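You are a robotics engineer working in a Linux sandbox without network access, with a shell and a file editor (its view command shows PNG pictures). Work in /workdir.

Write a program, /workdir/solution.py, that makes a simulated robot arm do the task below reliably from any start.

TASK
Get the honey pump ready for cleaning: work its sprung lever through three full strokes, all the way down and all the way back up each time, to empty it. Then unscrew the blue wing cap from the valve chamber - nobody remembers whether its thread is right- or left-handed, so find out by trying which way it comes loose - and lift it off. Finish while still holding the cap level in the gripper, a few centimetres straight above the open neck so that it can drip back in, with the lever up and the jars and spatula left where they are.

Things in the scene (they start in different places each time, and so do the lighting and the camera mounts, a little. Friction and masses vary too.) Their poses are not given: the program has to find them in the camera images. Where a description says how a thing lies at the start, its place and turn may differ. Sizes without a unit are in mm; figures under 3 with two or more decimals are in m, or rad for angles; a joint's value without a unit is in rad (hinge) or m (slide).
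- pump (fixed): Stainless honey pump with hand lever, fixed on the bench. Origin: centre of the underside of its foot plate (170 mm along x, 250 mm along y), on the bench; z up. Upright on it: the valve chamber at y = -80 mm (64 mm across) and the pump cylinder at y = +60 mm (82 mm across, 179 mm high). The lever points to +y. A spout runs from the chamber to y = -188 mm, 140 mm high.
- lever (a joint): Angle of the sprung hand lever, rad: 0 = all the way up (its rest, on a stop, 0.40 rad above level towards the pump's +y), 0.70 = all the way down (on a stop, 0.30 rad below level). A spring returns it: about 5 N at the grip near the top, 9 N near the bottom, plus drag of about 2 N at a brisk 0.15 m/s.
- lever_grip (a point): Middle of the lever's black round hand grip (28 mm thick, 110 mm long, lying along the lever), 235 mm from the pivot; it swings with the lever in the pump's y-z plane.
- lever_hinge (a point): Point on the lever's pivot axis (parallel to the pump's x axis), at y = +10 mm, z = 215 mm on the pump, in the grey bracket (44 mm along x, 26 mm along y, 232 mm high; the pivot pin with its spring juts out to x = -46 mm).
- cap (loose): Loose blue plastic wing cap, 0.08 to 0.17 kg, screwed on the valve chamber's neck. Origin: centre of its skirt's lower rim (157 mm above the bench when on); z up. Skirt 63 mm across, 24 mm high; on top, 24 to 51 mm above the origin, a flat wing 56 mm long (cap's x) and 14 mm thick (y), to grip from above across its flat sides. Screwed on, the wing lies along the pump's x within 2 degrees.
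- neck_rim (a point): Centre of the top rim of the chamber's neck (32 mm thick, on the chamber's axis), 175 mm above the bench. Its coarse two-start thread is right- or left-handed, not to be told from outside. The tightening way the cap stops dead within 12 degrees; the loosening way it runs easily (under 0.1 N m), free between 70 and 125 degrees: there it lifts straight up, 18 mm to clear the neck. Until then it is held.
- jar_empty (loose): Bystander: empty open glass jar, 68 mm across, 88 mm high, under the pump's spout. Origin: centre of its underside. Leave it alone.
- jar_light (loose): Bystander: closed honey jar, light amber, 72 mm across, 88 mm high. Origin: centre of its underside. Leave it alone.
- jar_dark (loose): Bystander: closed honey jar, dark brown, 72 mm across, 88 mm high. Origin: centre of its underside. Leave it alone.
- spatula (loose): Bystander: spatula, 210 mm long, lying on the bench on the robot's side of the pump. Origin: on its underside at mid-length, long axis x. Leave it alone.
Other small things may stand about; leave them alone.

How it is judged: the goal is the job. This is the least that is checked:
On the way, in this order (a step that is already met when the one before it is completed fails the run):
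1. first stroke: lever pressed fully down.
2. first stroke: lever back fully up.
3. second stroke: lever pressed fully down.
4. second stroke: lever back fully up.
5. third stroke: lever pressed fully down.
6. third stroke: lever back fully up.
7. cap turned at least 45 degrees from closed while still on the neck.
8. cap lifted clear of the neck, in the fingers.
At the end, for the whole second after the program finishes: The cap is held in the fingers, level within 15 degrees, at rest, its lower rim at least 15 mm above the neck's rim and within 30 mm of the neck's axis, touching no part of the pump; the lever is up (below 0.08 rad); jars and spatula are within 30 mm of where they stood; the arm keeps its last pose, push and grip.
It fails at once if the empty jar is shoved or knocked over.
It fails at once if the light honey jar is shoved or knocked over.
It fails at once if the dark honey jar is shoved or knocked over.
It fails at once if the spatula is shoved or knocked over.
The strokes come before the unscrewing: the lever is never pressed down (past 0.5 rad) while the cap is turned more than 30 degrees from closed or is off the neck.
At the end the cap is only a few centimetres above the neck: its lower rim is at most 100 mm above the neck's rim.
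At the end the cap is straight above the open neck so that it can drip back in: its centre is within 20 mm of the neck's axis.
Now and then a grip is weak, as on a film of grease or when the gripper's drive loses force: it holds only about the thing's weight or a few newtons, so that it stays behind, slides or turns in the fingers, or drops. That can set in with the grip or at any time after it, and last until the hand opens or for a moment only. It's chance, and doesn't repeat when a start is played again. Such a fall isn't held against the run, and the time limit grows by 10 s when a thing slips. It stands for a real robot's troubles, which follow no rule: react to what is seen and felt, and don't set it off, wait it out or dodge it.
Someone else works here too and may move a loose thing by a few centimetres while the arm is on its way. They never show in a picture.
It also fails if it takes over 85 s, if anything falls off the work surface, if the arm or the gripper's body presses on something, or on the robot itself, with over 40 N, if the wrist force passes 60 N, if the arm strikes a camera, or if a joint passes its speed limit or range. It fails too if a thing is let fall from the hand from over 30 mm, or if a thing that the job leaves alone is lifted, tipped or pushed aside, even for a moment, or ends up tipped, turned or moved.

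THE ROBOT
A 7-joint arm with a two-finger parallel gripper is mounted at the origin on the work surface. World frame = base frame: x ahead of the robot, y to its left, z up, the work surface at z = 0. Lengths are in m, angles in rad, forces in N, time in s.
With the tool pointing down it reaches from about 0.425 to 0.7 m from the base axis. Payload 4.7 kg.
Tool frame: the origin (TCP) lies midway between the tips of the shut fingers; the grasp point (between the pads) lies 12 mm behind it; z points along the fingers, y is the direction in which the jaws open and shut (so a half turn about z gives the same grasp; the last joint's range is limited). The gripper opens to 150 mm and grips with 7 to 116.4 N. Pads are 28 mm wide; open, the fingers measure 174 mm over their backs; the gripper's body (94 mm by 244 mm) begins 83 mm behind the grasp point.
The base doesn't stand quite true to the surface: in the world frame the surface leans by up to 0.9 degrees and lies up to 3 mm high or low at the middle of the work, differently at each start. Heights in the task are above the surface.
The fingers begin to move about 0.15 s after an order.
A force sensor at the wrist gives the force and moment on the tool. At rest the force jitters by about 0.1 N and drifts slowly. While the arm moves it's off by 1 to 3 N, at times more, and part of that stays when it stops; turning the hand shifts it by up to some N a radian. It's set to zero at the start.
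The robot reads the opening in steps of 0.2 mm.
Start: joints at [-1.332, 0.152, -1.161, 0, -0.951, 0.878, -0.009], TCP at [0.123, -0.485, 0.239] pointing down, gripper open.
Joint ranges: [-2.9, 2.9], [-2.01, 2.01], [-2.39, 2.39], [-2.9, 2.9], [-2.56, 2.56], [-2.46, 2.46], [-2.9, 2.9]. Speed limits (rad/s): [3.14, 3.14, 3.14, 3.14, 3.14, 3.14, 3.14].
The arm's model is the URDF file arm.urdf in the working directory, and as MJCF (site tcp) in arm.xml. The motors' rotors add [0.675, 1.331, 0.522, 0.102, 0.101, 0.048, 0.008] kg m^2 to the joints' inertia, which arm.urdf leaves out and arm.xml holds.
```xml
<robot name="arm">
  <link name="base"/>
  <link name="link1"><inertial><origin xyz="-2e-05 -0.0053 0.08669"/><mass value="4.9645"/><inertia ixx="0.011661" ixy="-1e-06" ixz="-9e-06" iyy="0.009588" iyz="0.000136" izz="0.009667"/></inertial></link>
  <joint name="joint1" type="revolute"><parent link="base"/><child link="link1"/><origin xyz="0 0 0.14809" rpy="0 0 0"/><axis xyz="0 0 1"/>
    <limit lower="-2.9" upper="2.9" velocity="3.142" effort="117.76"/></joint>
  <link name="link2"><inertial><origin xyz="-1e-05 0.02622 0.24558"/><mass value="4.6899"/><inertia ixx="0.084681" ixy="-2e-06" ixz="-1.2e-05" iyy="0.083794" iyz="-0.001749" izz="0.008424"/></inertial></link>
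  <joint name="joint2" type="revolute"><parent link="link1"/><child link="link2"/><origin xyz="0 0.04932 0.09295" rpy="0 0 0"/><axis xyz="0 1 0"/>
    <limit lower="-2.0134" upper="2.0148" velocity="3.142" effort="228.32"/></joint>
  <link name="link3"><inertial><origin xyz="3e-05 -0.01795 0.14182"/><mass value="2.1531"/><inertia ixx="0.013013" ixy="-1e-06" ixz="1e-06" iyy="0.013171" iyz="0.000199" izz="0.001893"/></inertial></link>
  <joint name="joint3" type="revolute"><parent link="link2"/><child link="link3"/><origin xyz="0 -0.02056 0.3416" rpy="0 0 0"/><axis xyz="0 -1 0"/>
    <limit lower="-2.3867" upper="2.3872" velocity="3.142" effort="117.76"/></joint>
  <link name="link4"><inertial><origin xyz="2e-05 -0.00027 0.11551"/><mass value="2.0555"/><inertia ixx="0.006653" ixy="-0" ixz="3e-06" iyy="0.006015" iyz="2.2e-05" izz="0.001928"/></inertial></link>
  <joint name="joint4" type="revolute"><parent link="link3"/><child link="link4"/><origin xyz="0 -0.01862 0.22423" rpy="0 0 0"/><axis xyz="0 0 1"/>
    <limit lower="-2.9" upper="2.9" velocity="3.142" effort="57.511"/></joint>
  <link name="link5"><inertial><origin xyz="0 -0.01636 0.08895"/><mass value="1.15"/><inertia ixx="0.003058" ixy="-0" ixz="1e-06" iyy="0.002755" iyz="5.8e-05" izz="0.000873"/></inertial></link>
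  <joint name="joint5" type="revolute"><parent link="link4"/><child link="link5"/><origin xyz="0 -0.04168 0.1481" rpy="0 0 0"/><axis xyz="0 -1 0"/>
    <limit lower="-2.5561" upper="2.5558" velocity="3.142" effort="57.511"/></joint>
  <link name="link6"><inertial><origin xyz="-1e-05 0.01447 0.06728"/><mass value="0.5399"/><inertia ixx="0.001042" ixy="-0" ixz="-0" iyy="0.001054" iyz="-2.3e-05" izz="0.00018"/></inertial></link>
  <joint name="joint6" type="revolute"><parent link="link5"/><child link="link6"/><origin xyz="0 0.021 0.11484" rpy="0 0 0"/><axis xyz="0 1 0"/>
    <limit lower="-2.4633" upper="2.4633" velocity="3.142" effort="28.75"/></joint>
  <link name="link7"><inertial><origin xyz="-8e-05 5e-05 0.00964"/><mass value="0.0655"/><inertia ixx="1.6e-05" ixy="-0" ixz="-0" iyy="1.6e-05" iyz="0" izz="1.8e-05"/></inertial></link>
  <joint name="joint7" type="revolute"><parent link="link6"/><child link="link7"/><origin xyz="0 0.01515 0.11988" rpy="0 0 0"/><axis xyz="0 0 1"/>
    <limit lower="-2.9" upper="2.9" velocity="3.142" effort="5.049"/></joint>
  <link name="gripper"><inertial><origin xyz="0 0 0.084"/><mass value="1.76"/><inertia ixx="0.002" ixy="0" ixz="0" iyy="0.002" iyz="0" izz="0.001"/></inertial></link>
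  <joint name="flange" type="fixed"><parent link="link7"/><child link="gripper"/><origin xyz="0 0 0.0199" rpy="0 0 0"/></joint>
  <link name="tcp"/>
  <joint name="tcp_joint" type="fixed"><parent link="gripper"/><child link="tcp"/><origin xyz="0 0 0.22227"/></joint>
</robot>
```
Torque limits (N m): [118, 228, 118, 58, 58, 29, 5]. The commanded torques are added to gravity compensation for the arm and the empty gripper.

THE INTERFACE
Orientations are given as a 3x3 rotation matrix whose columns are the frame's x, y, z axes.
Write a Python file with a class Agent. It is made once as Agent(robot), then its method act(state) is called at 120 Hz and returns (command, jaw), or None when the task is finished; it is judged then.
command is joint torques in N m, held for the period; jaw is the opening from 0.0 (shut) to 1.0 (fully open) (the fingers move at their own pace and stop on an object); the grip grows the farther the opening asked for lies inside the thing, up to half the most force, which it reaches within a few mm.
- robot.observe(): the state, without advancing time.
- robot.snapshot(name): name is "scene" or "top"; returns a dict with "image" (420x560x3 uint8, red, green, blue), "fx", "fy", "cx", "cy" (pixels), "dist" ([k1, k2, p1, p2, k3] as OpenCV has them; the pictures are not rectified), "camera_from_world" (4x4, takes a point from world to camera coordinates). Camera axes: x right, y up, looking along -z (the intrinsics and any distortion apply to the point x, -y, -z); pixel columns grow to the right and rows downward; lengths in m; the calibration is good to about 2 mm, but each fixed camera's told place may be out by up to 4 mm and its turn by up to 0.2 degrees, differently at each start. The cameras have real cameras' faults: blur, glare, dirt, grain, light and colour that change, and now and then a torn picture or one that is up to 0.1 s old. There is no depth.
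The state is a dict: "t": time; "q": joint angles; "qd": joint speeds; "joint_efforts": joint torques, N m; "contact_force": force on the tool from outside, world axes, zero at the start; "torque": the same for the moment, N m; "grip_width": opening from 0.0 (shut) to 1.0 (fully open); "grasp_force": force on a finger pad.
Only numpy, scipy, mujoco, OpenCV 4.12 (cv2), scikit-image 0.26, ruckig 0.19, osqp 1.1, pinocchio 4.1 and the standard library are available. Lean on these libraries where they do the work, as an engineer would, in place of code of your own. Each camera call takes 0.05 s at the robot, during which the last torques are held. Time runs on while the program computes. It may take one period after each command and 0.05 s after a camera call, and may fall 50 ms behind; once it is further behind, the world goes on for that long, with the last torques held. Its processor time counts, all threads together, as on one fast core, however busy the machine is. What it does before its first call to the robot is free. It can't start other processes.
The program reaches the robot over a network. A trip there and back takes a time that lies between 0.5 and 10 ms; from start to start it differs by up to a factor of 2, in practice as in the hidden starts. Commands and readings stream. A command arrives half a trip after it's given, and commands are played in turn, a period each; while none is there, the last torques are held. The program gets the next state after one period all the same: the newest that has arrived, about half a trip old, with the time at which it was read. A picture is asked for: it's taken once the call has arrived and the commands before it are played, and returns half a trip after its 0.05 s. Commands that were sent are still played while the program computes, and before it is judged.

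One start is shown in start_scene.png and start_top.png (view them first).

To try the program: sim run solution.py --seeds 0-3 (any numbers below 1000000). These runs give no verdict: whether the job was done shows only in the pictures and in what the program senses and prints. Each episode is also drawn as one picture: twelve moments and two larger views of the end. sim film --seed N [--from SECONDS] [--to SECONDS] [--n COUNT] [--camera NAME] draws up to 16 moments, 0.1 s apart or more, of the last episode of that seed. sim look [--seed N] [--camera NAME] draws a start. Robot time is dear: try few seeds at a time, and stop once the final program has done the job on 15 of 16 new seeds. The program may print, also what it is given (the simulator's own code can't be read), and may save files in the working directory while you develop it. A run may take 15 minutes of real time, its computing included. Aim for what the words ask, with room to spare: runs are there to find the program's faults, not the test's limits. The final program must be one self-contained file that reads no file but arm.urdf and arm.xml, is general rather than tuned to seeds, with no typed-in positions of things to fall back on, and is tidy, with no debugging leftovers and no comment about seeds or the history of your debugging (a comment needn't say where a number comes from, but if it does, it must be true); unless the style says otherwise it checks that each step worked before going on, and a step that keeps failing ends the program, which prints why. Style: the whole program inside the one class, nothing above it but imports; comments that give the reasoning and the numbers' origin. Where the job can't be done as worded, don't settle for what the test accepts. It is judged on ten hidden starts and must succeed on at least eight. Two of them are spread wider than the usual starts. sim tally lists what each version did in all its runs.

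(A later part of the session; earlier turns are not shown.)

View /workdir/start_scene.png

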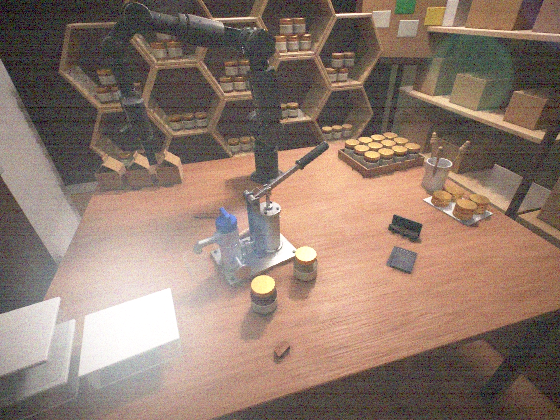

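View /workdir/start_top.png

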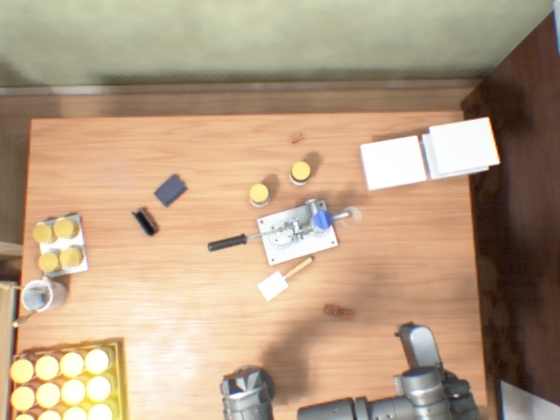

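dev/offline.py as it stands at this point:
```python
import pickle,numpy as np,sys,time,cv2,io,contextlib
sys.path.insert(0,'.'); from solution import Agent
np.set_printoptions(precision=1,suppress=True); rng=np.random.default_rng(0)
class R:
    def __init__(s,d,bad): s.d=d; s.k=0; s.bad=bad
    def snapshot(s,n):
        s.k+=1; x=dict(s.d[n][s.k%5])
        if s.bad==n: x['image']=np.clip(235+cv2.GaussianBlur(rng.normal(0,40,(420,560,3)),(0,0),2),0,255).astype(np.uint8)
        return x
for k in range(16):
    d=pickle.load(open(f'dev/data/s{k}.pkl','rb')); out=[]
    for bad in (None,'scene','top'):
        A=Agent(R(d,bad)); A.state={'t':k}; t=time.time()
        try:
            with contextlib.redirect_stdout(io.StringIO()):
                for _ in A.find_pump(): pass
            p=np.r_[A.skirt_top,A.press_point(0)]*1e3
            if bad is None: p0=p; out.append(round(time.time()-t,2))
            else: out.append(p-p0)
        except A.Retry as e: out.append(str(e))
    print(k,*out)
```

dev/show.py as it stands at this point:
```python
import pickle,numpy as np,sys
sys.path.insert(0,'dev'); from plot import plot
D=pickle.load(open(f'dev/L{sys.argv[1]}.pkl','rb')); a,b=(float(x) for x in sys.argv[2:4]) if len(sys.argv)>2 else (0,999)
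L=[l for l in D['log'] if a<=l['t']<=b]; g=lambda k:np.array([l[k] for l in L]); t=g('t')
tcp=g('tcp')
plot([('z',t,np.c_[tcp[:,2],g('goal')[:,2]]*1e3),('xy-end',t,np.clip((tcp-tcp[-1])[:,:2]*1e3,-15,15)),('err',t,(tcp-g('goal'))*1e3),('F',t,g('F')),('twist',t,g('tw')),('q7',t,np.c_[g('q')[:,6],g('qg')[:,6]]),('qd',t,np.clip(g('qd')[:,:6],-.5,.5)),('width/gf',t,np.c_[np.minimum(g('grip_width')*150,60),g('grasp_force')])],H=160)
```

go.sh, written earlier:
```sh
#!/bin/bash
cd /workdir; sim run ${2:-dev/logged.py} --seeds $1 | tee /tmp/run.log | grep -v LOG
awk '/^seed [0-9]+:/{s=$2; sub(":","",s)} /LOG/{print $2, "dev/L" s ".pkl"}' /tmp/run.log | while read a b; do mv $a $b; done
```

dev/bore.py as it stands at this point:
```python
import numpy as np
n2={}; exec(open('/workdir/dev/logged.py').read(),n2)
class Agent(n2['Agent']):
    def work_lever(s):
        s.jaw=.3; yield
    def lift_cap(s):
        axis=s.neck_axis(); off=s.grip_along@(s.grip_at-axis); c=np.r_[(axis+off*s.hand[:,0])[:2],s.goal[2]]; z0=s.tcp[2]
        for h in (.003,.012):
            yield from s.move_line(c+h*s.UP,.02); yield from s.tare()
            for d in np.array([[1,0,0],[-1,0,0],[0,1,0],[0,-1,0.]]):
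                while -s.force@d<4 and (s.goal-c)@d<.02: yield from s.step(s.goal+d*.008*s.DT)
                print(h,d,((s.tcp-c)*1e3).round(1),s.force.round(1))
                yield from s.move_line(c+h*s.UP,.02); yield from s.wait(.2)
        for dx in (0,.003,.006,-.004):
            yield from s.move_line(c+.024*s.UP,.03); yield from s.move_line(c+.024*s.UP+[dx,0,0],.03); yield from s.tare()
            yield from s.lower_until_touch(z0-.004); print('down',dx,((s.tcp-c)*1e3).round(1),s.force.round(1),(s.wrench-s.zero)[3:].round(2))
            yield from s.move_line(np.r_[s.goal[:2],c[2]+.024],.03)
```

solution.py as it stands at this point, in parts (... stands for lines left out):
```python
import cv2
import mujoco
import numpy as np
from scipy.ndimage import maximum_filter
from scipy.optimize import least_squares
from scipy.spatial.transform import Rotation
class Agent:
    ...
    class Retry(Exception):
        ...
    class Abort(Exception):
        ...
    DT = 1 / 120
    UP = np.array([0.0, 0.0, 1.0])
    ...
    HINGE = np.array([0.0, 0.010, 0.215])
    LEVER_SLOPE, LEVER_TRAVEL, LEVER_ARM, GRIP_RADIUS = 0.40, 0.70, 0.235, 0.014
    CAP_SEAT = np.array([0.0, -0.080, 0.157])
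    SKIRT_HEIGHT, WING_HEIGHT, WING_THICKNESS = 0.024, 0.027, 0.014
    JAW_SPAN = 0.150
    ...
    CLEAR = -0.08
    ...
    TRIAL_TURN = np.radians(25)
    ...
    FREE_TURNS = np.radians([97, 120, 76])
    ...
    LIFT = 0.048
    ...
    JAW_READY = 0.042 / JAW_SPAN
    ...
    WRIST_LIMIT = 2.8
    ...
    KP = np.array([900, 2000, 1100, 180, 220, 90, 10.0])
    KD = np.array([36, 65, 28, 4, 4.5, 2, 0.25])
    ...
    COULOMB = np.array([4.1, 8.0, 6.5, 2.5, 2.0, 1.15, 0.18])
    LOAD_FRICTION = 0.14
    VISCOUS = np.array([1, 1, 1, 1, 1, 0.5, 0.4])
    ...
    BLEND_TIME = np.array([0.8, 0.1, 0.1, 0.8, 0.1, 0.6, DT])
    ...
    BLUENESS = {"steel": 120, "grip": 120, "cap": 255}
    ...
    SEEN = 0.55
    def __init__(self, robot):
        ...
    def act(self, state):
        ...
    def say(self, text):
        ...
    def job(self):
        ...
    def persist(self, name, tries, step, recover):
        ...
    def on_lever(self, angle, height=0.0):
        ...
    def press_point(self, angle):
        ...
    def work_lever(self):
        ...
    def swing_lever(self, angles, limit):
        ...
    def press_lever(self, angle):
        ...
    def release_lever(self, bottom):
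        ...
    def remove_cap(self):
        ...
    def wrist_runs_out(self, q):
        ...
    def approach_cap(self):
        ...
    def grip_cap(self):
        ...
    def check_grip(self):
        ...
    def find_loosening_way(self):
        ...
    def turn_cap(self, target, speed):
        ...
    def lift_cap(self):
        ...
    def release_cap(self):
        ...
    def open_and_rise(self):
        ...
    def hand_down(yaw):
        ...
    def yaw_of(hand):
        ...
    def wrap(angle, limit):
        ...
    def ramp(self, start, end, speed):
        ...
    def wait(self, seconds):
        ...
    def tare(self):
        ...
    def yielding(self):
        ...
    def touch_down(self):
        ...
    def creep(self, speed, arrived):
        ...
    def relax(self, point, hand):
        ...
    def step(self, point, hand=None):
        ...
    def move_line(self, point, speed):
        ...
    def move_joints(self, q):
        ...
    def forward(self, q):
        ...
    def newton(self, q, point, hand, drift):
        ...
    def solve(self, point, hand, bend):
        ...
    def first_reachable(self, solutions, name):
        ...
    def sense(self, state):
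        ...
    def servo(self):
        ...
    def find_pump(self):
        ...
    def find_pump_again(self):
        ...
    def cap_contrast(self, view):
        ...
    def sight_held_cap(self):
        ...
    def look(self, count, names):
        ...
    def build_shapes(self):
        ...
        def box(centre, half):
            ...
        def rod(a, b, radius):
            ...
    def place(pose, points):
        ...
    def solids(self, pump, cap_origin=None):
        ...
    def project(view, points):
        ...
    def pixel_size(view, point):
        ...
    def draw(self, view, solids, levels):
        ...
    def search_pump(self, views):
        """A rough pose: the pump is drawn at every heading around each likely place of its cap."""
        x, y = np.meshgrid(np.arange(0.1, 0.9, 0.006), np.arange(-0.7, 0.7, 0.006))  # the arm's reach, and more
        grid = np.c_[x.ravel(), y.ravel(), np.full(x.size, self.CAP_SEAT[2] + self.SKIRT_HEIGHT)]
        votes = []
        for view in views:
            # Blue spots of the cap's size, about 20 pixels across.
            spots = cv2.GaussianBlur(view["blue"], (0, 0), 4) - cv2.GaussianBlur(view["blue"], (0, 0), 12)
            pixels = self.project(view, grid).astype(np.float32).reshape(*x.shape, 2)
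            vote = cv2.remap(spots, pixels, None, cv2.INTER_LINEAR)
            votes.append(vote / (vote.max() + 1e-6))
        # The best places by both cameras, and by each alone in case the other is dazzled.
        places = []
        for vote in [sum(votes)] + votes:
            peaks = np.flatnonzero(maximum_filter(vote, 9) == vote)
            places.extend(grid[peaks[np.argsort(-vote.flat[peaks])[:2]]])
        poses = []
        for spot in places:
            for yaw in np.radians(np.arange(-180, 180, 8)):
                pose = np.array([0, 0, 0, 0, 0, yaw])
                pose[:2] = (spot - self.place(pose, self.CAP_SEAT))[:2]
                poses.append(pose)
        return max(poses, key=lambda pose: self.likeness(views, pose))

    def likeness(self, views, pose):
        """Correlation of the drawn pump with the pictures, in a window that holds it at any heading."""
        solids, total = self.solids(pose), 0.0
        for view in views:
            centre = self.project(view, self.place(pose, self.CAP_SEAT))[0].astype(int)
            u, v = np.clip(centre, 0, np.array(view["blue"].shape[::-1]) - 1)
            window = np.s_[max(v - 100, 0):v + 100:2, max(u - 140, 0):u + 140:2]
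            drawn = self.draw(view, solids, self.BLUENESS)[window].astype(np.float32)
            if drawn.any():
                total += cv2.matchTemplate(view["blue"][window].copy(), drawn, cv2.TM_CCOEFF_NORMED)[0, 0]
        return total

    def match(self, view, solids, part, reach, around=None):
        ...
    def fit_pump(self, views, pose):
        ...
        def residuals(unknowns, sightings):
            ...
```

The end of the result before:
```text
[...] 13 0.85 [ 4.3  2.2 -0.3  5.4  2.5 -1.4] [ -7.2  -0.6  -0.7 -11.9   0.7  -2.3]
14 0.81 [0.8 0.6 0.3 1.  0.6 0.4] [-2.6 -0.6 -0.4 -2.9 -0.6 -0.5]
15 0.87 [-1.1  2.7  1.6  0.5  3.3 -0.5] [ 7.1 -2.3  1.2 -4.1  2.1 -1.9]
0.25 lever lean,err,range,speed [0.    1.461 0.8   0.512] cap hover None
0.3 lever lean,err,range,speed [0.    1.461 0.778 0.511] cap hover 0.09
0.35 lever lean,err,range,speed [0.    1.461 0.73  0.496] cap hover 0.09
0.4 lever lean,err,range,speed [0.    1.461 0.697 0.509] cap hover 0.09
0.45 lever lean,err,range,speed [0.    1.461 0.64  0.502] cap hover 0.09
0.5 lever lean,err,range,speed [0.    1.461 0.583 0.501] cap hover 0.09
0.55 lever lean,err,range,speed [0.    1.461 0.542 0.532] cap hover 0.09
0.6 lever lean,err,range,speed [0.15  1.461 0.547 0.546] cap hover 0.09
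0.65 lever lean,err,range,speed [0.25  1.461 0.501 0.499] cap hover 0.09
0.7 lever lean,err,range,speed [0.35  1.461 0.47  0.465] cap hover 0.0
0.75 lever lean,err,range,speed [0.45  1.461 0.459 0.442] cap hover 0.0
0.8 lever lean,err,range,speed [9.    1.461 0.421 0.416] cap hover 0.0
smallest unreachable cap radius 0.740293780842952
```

```bash
cd /workdir; cat > dev/dbg.py <<'E'
import pickle,numpy as np,sys,cv2
sys.path.insert(0,'.'); from solution import Agent
np.set_printoptions(precision=3,suppress=True)
class R:
    def __init__(s,d): s.d=d; s.k=0
    def snapshot(s,n): s.k+=1; return s.d[n][s.k%5]
for k in range(16):
    A=Agent(R(pickle.load(open(f'dev/data/s{k}.pkl','rb')))); g=A.look(5,['scene','top'])
    try:
        while 1: next(g)
    except StopIteration as e: V=e.value
    log=[]; f=A.likeness
    def lk(v,p): 
        s=[f([x],p) for x in v]; log.append((*s,*p)); return sum(s)
    A.likeness=lk; p=A.search_pump(V); L=np.array(log); good=(np.hypot(*(L[:,2:4]-p[:2]).T)<.03)&(abs(A.wrap(L[:,7]-p[5],np.pi))<.3)
    print(k,'good/bad scene',L[good,0].max().round(2),L[~good,0].max().round(2),'top',L[good,1].max().round(2),L[~good,1].max().round(2),'sum',L[good,:2].sum(1).max().round(2),L[~good,:2].sum(1).max().round(2))
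E
python dev/dbg.py
```

```text
0 good/bad scene 0.55 0.45 top 0.64 0.58 sum 1.14 1.02
1 good/bad scene 0.58 0.48 top 0.7 0.58 sum 1.27 1.06
2 good/bad scene 0.47 0.39 top 0.63 0.52 sum 1.1 0.91
3 good/bad scene 0.52 0.44 top 0.65 0.53 sum 1.17 0.97
4 good/bad scene 0.45 0.39 top 0.71 0.56 sum 1.17 0.94
5 good/bad scene 0.53 0.45 top 0.7 0.57 sum 1.23 1.02
6 good/bad scene 0.54 0.43 top 0.64 0.55 sum 1.17 0.97
7 good/bad scene 0.59 0.5 top 0.6 0.51 sum 1.16 0.97
8 good/bad scene 0.52 0.44 top 0.79 0.64 sum 1.32 1.07
9 good/bad scene 0.47 0.39 top 0.56 0.47 sum 1.03 0.87
10 good/bad scene 0.56 0.51 top 0.64 0.52 sum 1.19 1.03
11 good/bad scene 0.57 0.47 top 0.29 0.3 sum 0.84 0.68
12 good/bad scene 0.57 0.46 top 0.67 0.51 sum 1.24 0.97
13 good/bad scene 0.62 0.5 top 0.63 0.52 sum 1.23 1.03
14 good/bad scene 0.55 0.46 top 0.57 0.46 sum 1.12 0.92
15 good/bad scene 0.58 0.49 top 0.59 0.48 sum 1.17 0.97
```

```bash
cd /workdir; python - <<'E'
s=open('solution.py').read()
s=s.replace('''            drawn = self.draw(view, solids, self.BLUENESS)[window].astype(np.float32)
            if drawn.any():
                total += cv2.matchTemplate(view["blue"][window].copy(), drawn, cv2.TM_CCOEFF_NORMED)[0, 0]
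''','''            drawn = self.draw(view, solids, self.BLUENESS)[window].astype(np.float32)
            # Taking off the local mean removes haze and uneven light.
            seen, drawn = (image - cv2.blur(image, (15, 15)) for image in (view["blue"][window], drawn))
            total += np.vdot(seen, drawn) / (np.linalg.norm(seen) * np.linalg.norm(drawn) + 1e-9)
''')
open('solution.py','w').write(s)
E
python dev/dbg.py; python dev/offline.py
```

```text
0 good/bad scene 0.44 0.24 top 0.4 0.15 sum 0.67 0.33
1 good/bad scene 0.42 0.22 top 0.38 0.21 sum 0.76 0.39
2 good/bad scene 0.44 0.26 top 0.51 0.19 sum 0.95 0.41
3 good/bad scene 0.46 0.28 top 0.57 0.21 sum 1.02 0.44
4 good/bad scene 0.37 0.19 top 0.56 0.21 sum 0.92 0.39
5 good/bad scene 0.42 0.26 top 0.5 0.27 sum 0.9 0.48
6 good/bad scene 0.43 0.19 top 0.59 0.25 sum 1.02 0.41
7 good/bad scene 0.52 0.29 top 0.44 0.21 sum 0.87 0.46
8 good/bad scene 0.45 0.24 top 0.63 0.2 sum 1.08 0.4
9 good/bad scene 0.35 0.23 top 0.46 0.2 sum 0.81 0.38
10 good/bad scene 0.45 0.29 top 0.62 0.21 sum 1.07 0.49
11 good/bad scene 0.46 0.25 top 0.38 0.25 sum 0.79 0.28
12 good/bad scene 0.53 0.3 top 0.58 0.18 sum 1.11 0.47
13 good/bad scene 0.47 0.29 top 0.41 0.24 sum 0.84 0.47
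14 good/bad scene 0.51 0.27 top 0.65 0.27 sum 1.16 0.48
15 good/bad scene 0.55 0.37 top 0.41 0.21 sum 0.96 0.47
0 0.55 neither camera shows the steel or the grip where the best fit puts them [-11.3   3.3  -0.1 -19.9   6.8  -2.4]
1 0.54 [0.5 4.4 0.6 0.4 4.4 0.5] [ 0.9 -4.7  0.4 -1.2 -4.9 -0.3]
2 0.51 [ 1.1 -0.1  0.3  2.8  0.6 -2. ] [ -4.    2.1  -0.1 -14.6   5.8  -2.9]
3 0.52 [-1.3 -1.3  1.2 -0.9 -1.1  0.7] [ 6.   0.6  0.8  0.4  0.6 -0.2]
4 0.5 [ 4.8  1.8 -1.   4.5  1.7 -0.7] [-14.    0.3  -1.4 -11.3  -0.6  -1. ]
5 0.53 [ 1.2  1.1  0.3  2.5  1.7 -1.3] [-2.5 -0.1 -0.2 -6.7  1.1 -1.6]
6 0.57 [ 0.9  0.2  0.3  1.9  0.7 -0.9] neither camera shows the steel or the grip where the best fit puts them
7 0.54 [ 1.8 -1.3 -0.5  2.2 -1.  -1.3] [ -6.8   2.9  -0.4 -13.    4.9  -2.8]
8 0.53 [-1.1 -1.2  0.9 -0.8 -1.3  1.1] [2.5 0.4 0.3 2.1 0.2 0.3]
9 0.56 [ 1.9  0.6 -0.3  2.2  1.  -0.9] [ -8.8   1.8  -0.8 -14.6   1.4  -2.1]
10 0.52 [ 0.8 -1.   0.2  1.5 -0.5 -1.3] [ -3.6   4.8  -0.2 -12.3   7.7  -2.7]
11 0.52 neither camera shows the steel or the grip where the best fit puts them [ 1.1 -0.4  0.1  0.8 -0.3  0. ]
12 0.54 [-0.4  1.5  0.9 -0.9  1.3  1.3] [ 2.3 -2.1  0.3  5.6 -3.2  1.3]
13 0.55 [ 4.3  2.2 -0.3  5.4  2.5 -1.4] [ -7.2  -0.6  -0.7 -11.9   0.7  -2.3]
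14 0.53 [0.8 0.6 0.3 1.  0.6 0.4] [-2.6 -0.6 -0.4 -2.9 -0.6 -0.5]
15 0.54 [-1.2  2.5  1.6  0.5  3.1 -0.5] [ 7.6 -2.3  1.2 -3.9  2.1 -1.8]
```

```bash
cd /workdir; sed -i 's/np.argsort(-vote.flat\[peaks\])\[:2\]/np.argsort(-vote.flat[peaks])[:5]/' solution.py; python dev/offline.py | sed -n '1p;7p;12p'; sed -i '/dbg/d' solution.py; sed -n 1,330p solution.py
```

```text
0 1.15 [ 4.6  0.5 -0.2  6.1  0.9 -2. ] [-11.3   3.3  -0.1 -19.9   6.8  -2.4]
6 1.11 [ 0.9  0.2  0.3  1.9  0.7 -0.9] [-1.7  0.6 -0.3 -4.9  1.2 -1. ]
11 1.09 neither camera shows the steel or the grip where the best fit puts them [ 1.1 -0.4  0.1  0.8 -0.3  0. ]
import cv2
import mujoco
import numpy as np
from scipy.ndimage import maximum_filter
from scipy.optimize import least_squares
from scipy.spatial.transform import Rotation


class Agent:
    """Pumps the lever three times, unscrews the wing cap and holds it above the neck.

    The job is one generator that yields once a control period. It moves a joint-space goal,
    which `servo` follows. The pump is found by fitting its outline to both cameras; the last
    millimetres, the lever's stops and the thread's hand are found by touch.
    A pose is (x, y, z, roll, pitch, yaw) in the world.
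    """

    class Retry(Exception):
        """A step's check failed; it can be tried again."""

    class Abort(Exception):
        """The job can't go on."""

    DT = 1 / 120
    UP = np.array([0.0, 0.0, 1.0])

    # From the task description; points are in the pump's frame.
    HINGE = np.array([0.0, 0.010, 0.215])
    LEVER_SLOPE, LEVER_TRAVEL, LEVER_ARM, GRIP_RADIUS = 0.40, 0.70, 0.235, 0.014
    CAP_SEAT = np.array([0.0, -0.080, 0.157])
    SKIRT_HEIGHT, WING_HEIGHT, WING_THICKNESS = 0.024, 0.027, 0.014
    JAW_SPAN = 0.150

    # Lever angle at which the fingertips are 19 mm clear of the resting grip.
    CLEAR = -0.08
    # The tightening way stops within 12 degrees, so 25 degrees of easy turning settle the way.
    TRIAL_TURN = np.radians(25)
    # The cap is free between 70 and 125 degrees. The middle is tried first, then towards either end.
    FREE_TURNS = np.radians([97, 120, 76])
    # 18 mm to clear the neck and 30 mm above it. No higher, as a cap that slips should fall little.
    LIFT = 0.048
    # Leaves 14 mm on either side of the wing, with the fingertips still over the skirt.
    JAW_READY = 0.042 / JAW_SPAN
    # The last joint's range is 2.9 rad.
    WRIST_LIMIT = 2.8

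    # The damping is what the bare rotors stand with two periods of delay, in a model of the arm.
    KP = np.array([900, 2000, 1100, 180, 220, 90, 10.0])
    KD = np.array([36, 65, 28, 4, 4.5, 2, 0.25])
    # Joint friction, rounded from sweeps in free air: a constant, a share of the load, and drag.
    COULOMB = np.array([4.1, 8.0, 6.5, 2.5, 2.0, 1.15, 0.18])
    LOAD_FRICTION = 0.14
    VISCOUS = np.array([1, 1, 1, 1, 1, 0.5, 0.4])
    # The joints have about 10 mrad of backlash: q is read at the link, qd at the motor. The servo
    # uses integrated qd, drawn to q within these times; slowly for joints 1, 4 and 6, which gravity
    # doesn't hold to one flank, so that they don't hunt.
    BLEND_TIME = np.array([0.8, 0.1, 0.1, 0.8, 0.1, 0.6, DT])

    # In blueness the wood is lowest, steel and black lie midway, and the cap is highest.
    BLUENESS = {"steel": 120, "grip": 120, "cap": 255}
    # Parts in plain view correlate with their drawing by 0.7 to 0.95.
    SEEN = 0.55

    def __init__(self, robot):
        cv2.setNumThreads(1)
        self.robot = robot
        self.model = mujoco.MjModel.from_xml_path("arm.xml")
        self.data = mujoco.MjData(self.model)
        self.shapes = self.build_shapes()
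        self.state = None
        self.jaw = 1.0
        self.parked = False
        self.strokes = 0
        self.turned = 0.0  # the cap's angle from closed, anticlockwise from above
        self.way = 0  # sign of the loosening turn, once it is known
        self.free_turns = self.FREE_TURNS
        self.script = self.job()

    def act(self, state):
        self.sense(state)
        try:
            next(self.script)
        except StopIteration:
            return None
        except self.Abort as why:
            self.say(f"giving up: {why}")
            return None
        return self.servo(), self.jaw

    def say(self, text):
        print(f"{self.state['t']:5.1f} s  {text}")

    # ---------------------------------------------------------------- the job

    def job(self):
        yield from self.persist("finding the pump", 4, self.find_pump, lambda: self.wait(0.5))
        # The start pose, raised above the lever's tip (0.34 m), is out of both cameras' way.
        yield from self.move_line(np.r_[self.goal[:2], 0.37], 0.15)
        self.q_aside = self.q_goal.copy()
        yield from self.persist("pumping", 3, self.work_lever, self.find_pump_again)
        yield from self.approach_cap()
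        yield from self.persist("taking the cap off", 5, self.remove_cap, self.release_cap)
        self.say("done: the cap is held above the neck")

    def persist(self, name, tries, step, recover):
        for attempt in range(tries):
            try:
                if attempt:
                    yield from recover()
                yield from step()
                return
            except self.Retry as why:
                self.say(f"{name}: {why}")
        raise self.Abort(f"{name} failed {tries} times")

    # ---------------------------------------------------------------- the lever

    def on_lever(self, angle, height=0.0):
        """Pump-frame point `height` above the middle of the grip, square to the lever."""
        c, s = np.cos(self.LEVER_SLOPE - angle), np.sin(self.LEVER_SLOPE - angle)
        return self.HINGE + self.LEVER_ARM * np.array([0, c, s]) + height * np.array([0, -s, c])

    def press_point(self, angle):
        return self.place(self.pump, self.on_lever(angle, self.GRIP_RADIUS))

    def work_lever(self):
        """The spring brings the lever back, so the shut fingertips need only push on its grip.

        Their width lies across the grip, which forgives about 10 mm of error sideways.
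        """
        self.jaw = 0.0
        above = self.press_point(self.CLEAR) + 0.02 * self.UP
        # The raised grip can be too far for a plumb hand; leaning the fingers outward adds reach.
        tangent = np.cross(above, self.UP) / np.hypot(*above[:2])
        plumb = self.hand_down(self.pump[5])
        poses = (self.solve(above, Rotation.from_rotvec(lean * tangent).as_matrix() @ plumb, bend=0.45)
                 for lean in np.arange(0, 0.5, 0.05))
        yield from self.move_joints(self.first_reachable(poses, "lever"))
        yield from self.move_line(self.press_point(self.CLEAR), 0.04)
        yield from self.tare()
        angle = self.CLEAR
        while self.strokes < 3:
            bottom = yield from self.press_lever(angle)
            angle = yield from self.release_lever(bottom)
            self.strokes += 1
            self.say(f"stroke {self.strokes}: bottom stop felt at {bottom:.3f} rad, lever back up")
        yield from self.move_line(above, 0.06)

    def swing_lever(self, angles, limit):
        """Follows the grip's arc until the force passes the limit; returns the angle reached."""
        for angle in angles:
            yield from self.step(self.press_point(angle))
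            if self.force[2] > limit:
                break
        return angle

    def press_lever(self, angle):
        """Presses down to the stop; returns the angle at which the fingertips felt it."""
        stop_force = 18  # twice the spring's force at the bottom
        angle = yield from self.swing_lever(self.ramp(angle, self.LEVER_TRAVEL - 0.06, 0.35), stop_force)
        creep = np.arange(angle, self.LEVER_TRAVEL + 0.10, 0.08 * self.DT)
        angle = yield from self.swing_lever(creep, stop_force)
        yield from self.wait(0.2)
        push = self.force[2]
        felt = angle - (self.tcp - self.goal)[2] / self.LEVER_ARM
        # 0.05 rad is 12 mm at the grip, well over the cameras' error in height.
        if push < 0.7 * stop_force or abs(felt - self.LEVER_TRAVEL) > 0.05:
            yield from self.swing_lever(self.ramp(angle, self.CLEAR, 0.3), np.inf)
            raise self.Retry(f"no bottom stop where expected: {push:.0f} N at {felt:.2f} rad")
        yield from self.swing_lever(self.ramp(angle, felt, 0.1), np.inf)
        return felt

    def release_lever(self, bottom):
        """Lets the lever rise, leaves it, and touches it again to check that it is at the top."""
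        angle, probe = bottom, bottom - self.LEVER_TRAVEL + 0.05
        for _ in range(3):
            yield from self.swing_lever(self.ramp(angle, self.CLEAR, 0.4), np.inf)
            yield from self.tare()
            angle = yield from self.swing_lever(self.ramp(self.CLEAR, probe, 0.2), np.inf)
            yield from self.wait(0.15)
            normal = self.place(self.pump, self.on_lever(0, 1.0)) - self.place(self.pump, self.on_lever(0))
            if self.force @ normal > 1.8:  # about half of what the spring gives here
                return angle
        yield from self.swing_lever(self.ramp(angle, self.CLEAR, 0.2), np.inf)
        raise self.Retry("the lever wasn't felt at its top stop")

    # ---------------------------------------------------------------- the cap

    def remove_cap(self):
        """Starts with the open fingers on either side of the wing, or just above it."""
        yield from self.grip_cap()
        if not self.way:
            yield from self.find_loosening_way()
        if self.wrist_runs_out(self.q_goal):
            self.say("the wrist would run out of travel; gripping again, half a turn round")
            yield from self.open_and_rise()
            yield from self.approach_cap()
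            yield from self.grip_cap()
        if not (yield from self.turn_cap(self.way * self.free_turns[0], 0.7)):
            raise self.Retry(f"the cap jammed at {np.degrees(self.turned):.0f} degrees")
        yield from self.lift_cap()

    def wrist_runs_out(self, q):
        # With the hand pointing down, the last joint counts clockwise from above.
        goals = [self.way * self.free_turns[0]] if self.way else [-self.TRIAL_TURN, self.TRIAL_TURN]
        return any(abs(q[6] - (angle - self.turned)) > self.WRIST_LIMIT for angle in goals + [self.turned])

    def approach_cap(self):
        self.jaw = self.JAW_READY
        hand = self.hand_down(self.pump[5] + self.turned)
        # Coming in high keeps the fingers well above the lever's bracket.
        poses = (self.solve(self.skirt_top + height * self.UP, hand, bend=0.15) for height in (0.09, 0.075, 0.06))
        q = self.first_reachable(poses, "cap")
        # The wing looks the same after half a turn: take the nearer grip that leaves enough travel.
        grips = (q, np.r_[q[:6], q[6] - np.copysign(np.pi, q[6])])
        q = min(grips, key=lambda g: (self.wrist_runs_out(g), abs(g[6] - self.q_goal[6])))
        yield from self.move_joints(q)
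        self.hover_height = self.goal[2]
        yield from self.move_line(self.skirt_top + (self.WING_HEIGHT + 0.010) * self.UP, 0.08)
        yield from self.tare()

    def grip_cap(self):
        """Touching down on the skirt puts the whole wing between the pads."""
        touch = yield from self.touch_down()
        miss = touch - self.skirt_top[2]
        # A cap that was set down again may be perched on the neck, 12 mm high; the wing's top is 27.
        if miss > 0.018 and self.way:
            # A cap that dropped back on may have spun. The open jaws take a wing within 38 degrees
            # of square, so two headings cover all of its travel.
            self.turned = self.way * np.radians(30 if abs(self.turned) > np.radians(60) else 95)
        if not -0.010 < miss <= 0.018:
            raise self.Retry(f"the fingertips stopped {miss * 1000:.0f} mm from the top of the skirt")
        if not self.way:
            self.skirt_top[2] = touch
        self.jaw = 0.0
        for _ in self.wait(0.8):
            yield from self.step(self.yielding())
        self.check_grip()

    def check_grip(self):
        """A sound grip reads the wing's thickness and about 55 N. A wing that turns in the
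        fingers pries them apart, and one that slides out lets them shut."""
        squeeze = self.state["grasp_force"]
        if abs(self.width - self.WING_THICKNESS) > 0.002 or squeeze < 35:
            raise self.Retry(f"the grip failed: {self.width * 1000:.1f} mm, {squeeze:.0f} N")

    def find_loosening_way(self):
        for way in (1, -1):
            if (yield from self.turn_cap(way * self.TRIAL_TURN, 0.4)):
                self.way = way
                self.say(f"the thread is {'right' if way > 0 else 'left'}-handed")
                return
        raise self.Retry("the cap turns neither way")

    def turn_cap(self, target, speed):
        """Turns the cap, giving way sideways to the neck. Returns False if it meets a stop."""
        start, yaw = self.turned, self.yaw_of(self.hand)
        for turn in self.ramp(0, target - start, speed):
            yield from self.step(self.yielding(), self.hand_down(yaw + turn))
            self.check_grip()
            lag = self.wrap(yaw + turn - self.yaw_of(self.tool), np.pi)
            self.turned = start + turn - lag
            # The cap has only about 0.5 mm of play on the neck: it guides the hand better than the cameras.
            self.skirt_top[:2] = self.tcp[:2]
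            if self.twist * np.sign(start - target) > 0.4:  # four times what an easy turn takes
                self.relax(self.goal, self.hand_down(yaw + turn - lag))
                return False
        return True

    def lift_cap(self):
        start, end = self.goal, self.skirt_top + self.LIFT * self.UP
        for u in self.ramp(0, 1, 0.035 / self.LIFT):
            # Giving way has left the goal a little beside the hand; that is undone first.
            yield from self.step(start + (end - start) * [min(1, 10 * u), min(1, 10 * u), u])
            self.check_grip()
            if self.force[2] < -15:  # the cap weighs under 2 N
                self.free_turns = np.roll(self.free_turns, -1)
                raise self.Retry("the cap is still held on the neck")
        yield from self.wait(0.3)
        slide, score = yield from self.sight_held_cap()
        self.check_grip()
        if score < self.SEEN:
            self.say("the camera can't make out the cap; going by the fingers' reading")
        elif slide > 0.006:  # two pixels; a sound grip reads -7 to +3 mm
            raise self.Retry(f"the cap has slid {slide * 1000:.0f} mm in the fingers")

    def release_cap(self):
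        """After a failed check, readies the hand for a fresh grip."""
        if self.jaw == 0 and abs(self.width - self.WING_THICKNESS) < 0.008:
            # The cap is still in the fingers. Set down, it seldom finds its tight seat, and left
            # alone on the rim it could topple: the fingertips hold it level while the hand opens.
            yield from self.wait(0.1)
            yield from self.touch_down()
            self.jaw = (self.width + 0.005) / self.JAW_SPAN
            yield from self.wait(0.35)
            yield from self.touch_down()
            self.jaw = self.JAW_READY
            yield from self.wait(0.5)
            return
        yield from self.open_and_rise()
        view, = yield from self.look(3, ["scene"])
        if self.cap_contrast(view) < 0.4 * self.first_cap_contrast:
            raise self.Abort("the cap has fallen off the neck")
        if not self.way:  # it hasn't turned yet, so the pump's pose may be at fault
            yield from self.find_pump_again()
        yield from self.approach_cap()

    def open_and_rise(self):
        self.jaw = self.JAW_READY
        yield from self.wait(0.5)
        yield from self.move_line(np.r_[self.goal[:2], self.hover_height], 0.08)

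    # ---------------------------------------------------------------- motion

    @staticmethod
    def hand_down(yaw):
        """Tool pointing down, its jaws along the y axis of a frame turned by yaw."""
        c, s = np.cos(yaw), np.sin(yaw)
        return np.array([[-c, -s, 0], [-s, c, 0], [0, 0, -1.0]])

    @staticmethod
    def yaw_of(hand):
        return np.arctan2(-hand[0, 1], hand[1, 1])

    @staticmethod
    def wrap(angle, limit):
        return (angle + limit) % (2 * limit) - limit

    def ramp(self, start, end, speed):
        """Minimum-jerk values from start to end, one a period, at about this mean speed."""
```

```bash
cd /workdir; python - <<'E'
s=open('solution.py').read()
s=s.replace('''        return self.place(self.pump, self.on_lever(angle, self.GRIP_RADIUS))
''','''        """Where the fingertips rest on the grip; leaning ones meet it a little to the side."""
        aside = -self.GRIP_RADIUS * np.r_[self.hand[:2, 2], 0]
        return self.place(self.pump, self.on_lever(angle, self.GRIP_RADIUS)) + aside
''')
s=s.replace('''        self.strokes = 0
''','''        self.pump = None  # the pump's pose
        self.skirt_top = None  # middle of the top of the seated cap's skirt: seen first, then felt
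        self.first_cap_contrast = None
        self.q_aside = None
        self.hover_height = None
        self.strokes = 0
''')
s=s.replace("self.free_turns = self.FREE_TURNS\n","self.free_turns = self.FREE_TURNS  # the first is the one being tried\n")
s=s.replace("# Parts in plain view correlate with their drawing by 0.7 to 0.95.","# Parts against a plain background correlate with their drawing by 0.7 or more.")
s=s.replace("# 18 mm to clear the neck and 30 mm above it.","# 18 mm to clear the neck and about 30 mm above it.")
s=s.replace('''        elif slide > 0.006:  # two pixels; a sound grip reads -7 to +3 mm
            raise self.Retry(f"the cap has slid {slide * 1000:.0f} mm in the fingers")
''','''        elif slide > 0.007:  # two pixels, and half of the height that there is to spare
            raise self.Retry(f"the cap has slid {slide * 1000:.0f} mm in the fingers")
        else:
            rise = self.tcp[2] - self.skirt_top[2]
            self.say(f"hand lifted {rise * 1000:.0f} mm; the camera shows the cap {(rise - slide) * 1000:.0f} mm up")
''')
s=s.replace('''        # A cap that was set down again may be perched on the neck, 12 mm high; the wing's top is 27.
        if miss > 0.018 and self.way:
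''','''        # A cap that was set down again may be perched on the neck, 12 mm high; the wing's top is 27.
        on_wing = miss > 0.018
        if on_wing and self.way:
''').replace("if not -0.010 < miss <= 0.018:","if on_wing or miss < -0.010:")
s=s.replace('''            yield from self.wait(0.15)
            normal = self.place(self.pump, self.on_lever(0, 1.0)) - self.place(self.pump, self.on_lever(0))
''','''            yield from self.wait(0.15)
''').replace('''        angle, probe = bottom, bottom - self.LEVER_TRAVEL + 0.05
''','''        angle, probe = bottom, bottom - self.LEVER_TRAVEL + 0.05  # 12 mm below the top stop
        normal = self.place(self.pump, self.on_lever(0, 1.0)) - self.place(self.pump, self.on_lever(0))
''')
s=s.replace('''        creep = np.arange(angle, self.LEVER_TRAVEL + 0.10, 0.08 * self.DT)
        angle = yield from self.swing_lever(creep, stop_force)
''','''        slowly = np.arange(angle, self.LEVER_TRAVEL + 0.10, 0.08 * self.DT)  # 19 mm/s, for a soft landing
        angle = yield from self.swing_lever(slowly, stop_force)
''')
s=s.replace('''        yield from self.swing_lever(self.ramp(angle, felt, 0.1), np.inf)
''','''        self.relax(self.press_point(felt), self.hand)
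''')
s=s.replace("def swing_lever(self, angles, limit):","def swing_lever(self, angles, limit=np.inf):").replace("), np.inf)","))")
open('solution.py','w').write(s)
E
cat > dev/branches.py <<'E'
import numpy as np
n2={}; exec(open('/workdir/dev/logged.py').read(),n2)
class Agent(n2['Agent']):
    FREE_TURNS=np.radians([48,97,120]); n=0; lifts=0
    def find_pump(s):
        yield from super().find_pump(); s.n+=1
        if s.n==1: s.pump=s.pump+[.035,0,0,0,0,0]; print('INJECT pose error')
    def lift_cap(s):
        s.lifts+=1
        if s.lifts==2:
            print('INJECT spin'); keep=s.turned
            yield from s.turn_cap(s.way*.5,.9); s.jaw=.3; yield from s.wait(.4); s.turned=keep
            raise s.Retry('injected')
        yield from super().lift_cap()
E
dev/go.sh 6 dev/branches.py; python dev/show.py 6
```

View /tmp/p.png

```text
seed 6: ran (74.03 s, 2.33 s of it while the program computed)
  peaks (forces smoothed over 0.04 s; joint_speed as a share of its limit): {'wrist_N': 19.66, 'joint_speed': 0.54}
  printed:
      0.6 s  pump at x 0.656, y -0.162, turned -4.4 degrees
    INJECT pose error
     13.5 s  pumping: no bottom stop where expected: 5 N at 0.78 rad
     17.2 s  pump at x 0.656, y -0.162, turned -4.4 degrees
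     28.0 s  stroke 1: bottom stop felt at 0.690 rad, lever back up
     33.9 s  stroke 2: bottom stop felt at 0.693 rad, lever back up
     39.8 s  stroke 3: bottom stop felt at 0.693 rad, lever back up
     46.4 s  the thread is right-handed
     47.5 s  taking the cap off: the cap is still held on the neck
    INJECT spin
     53.8 s  taking the cap off: injected
     59.1 s  taking the cap off: the fingertips stopped 27 mm from the top of the skirt
     65.8 s  taking the cap off: the grip failed: 13.9 mm, 16 N
     72.4 s  hand lifted 49 mm; the camera shows the cap 54 mm up
     72.4 s  done: the cap is held above the neck
seed 6 drawn, picture: /workdir/pics/film_50_6.png
1 run
```

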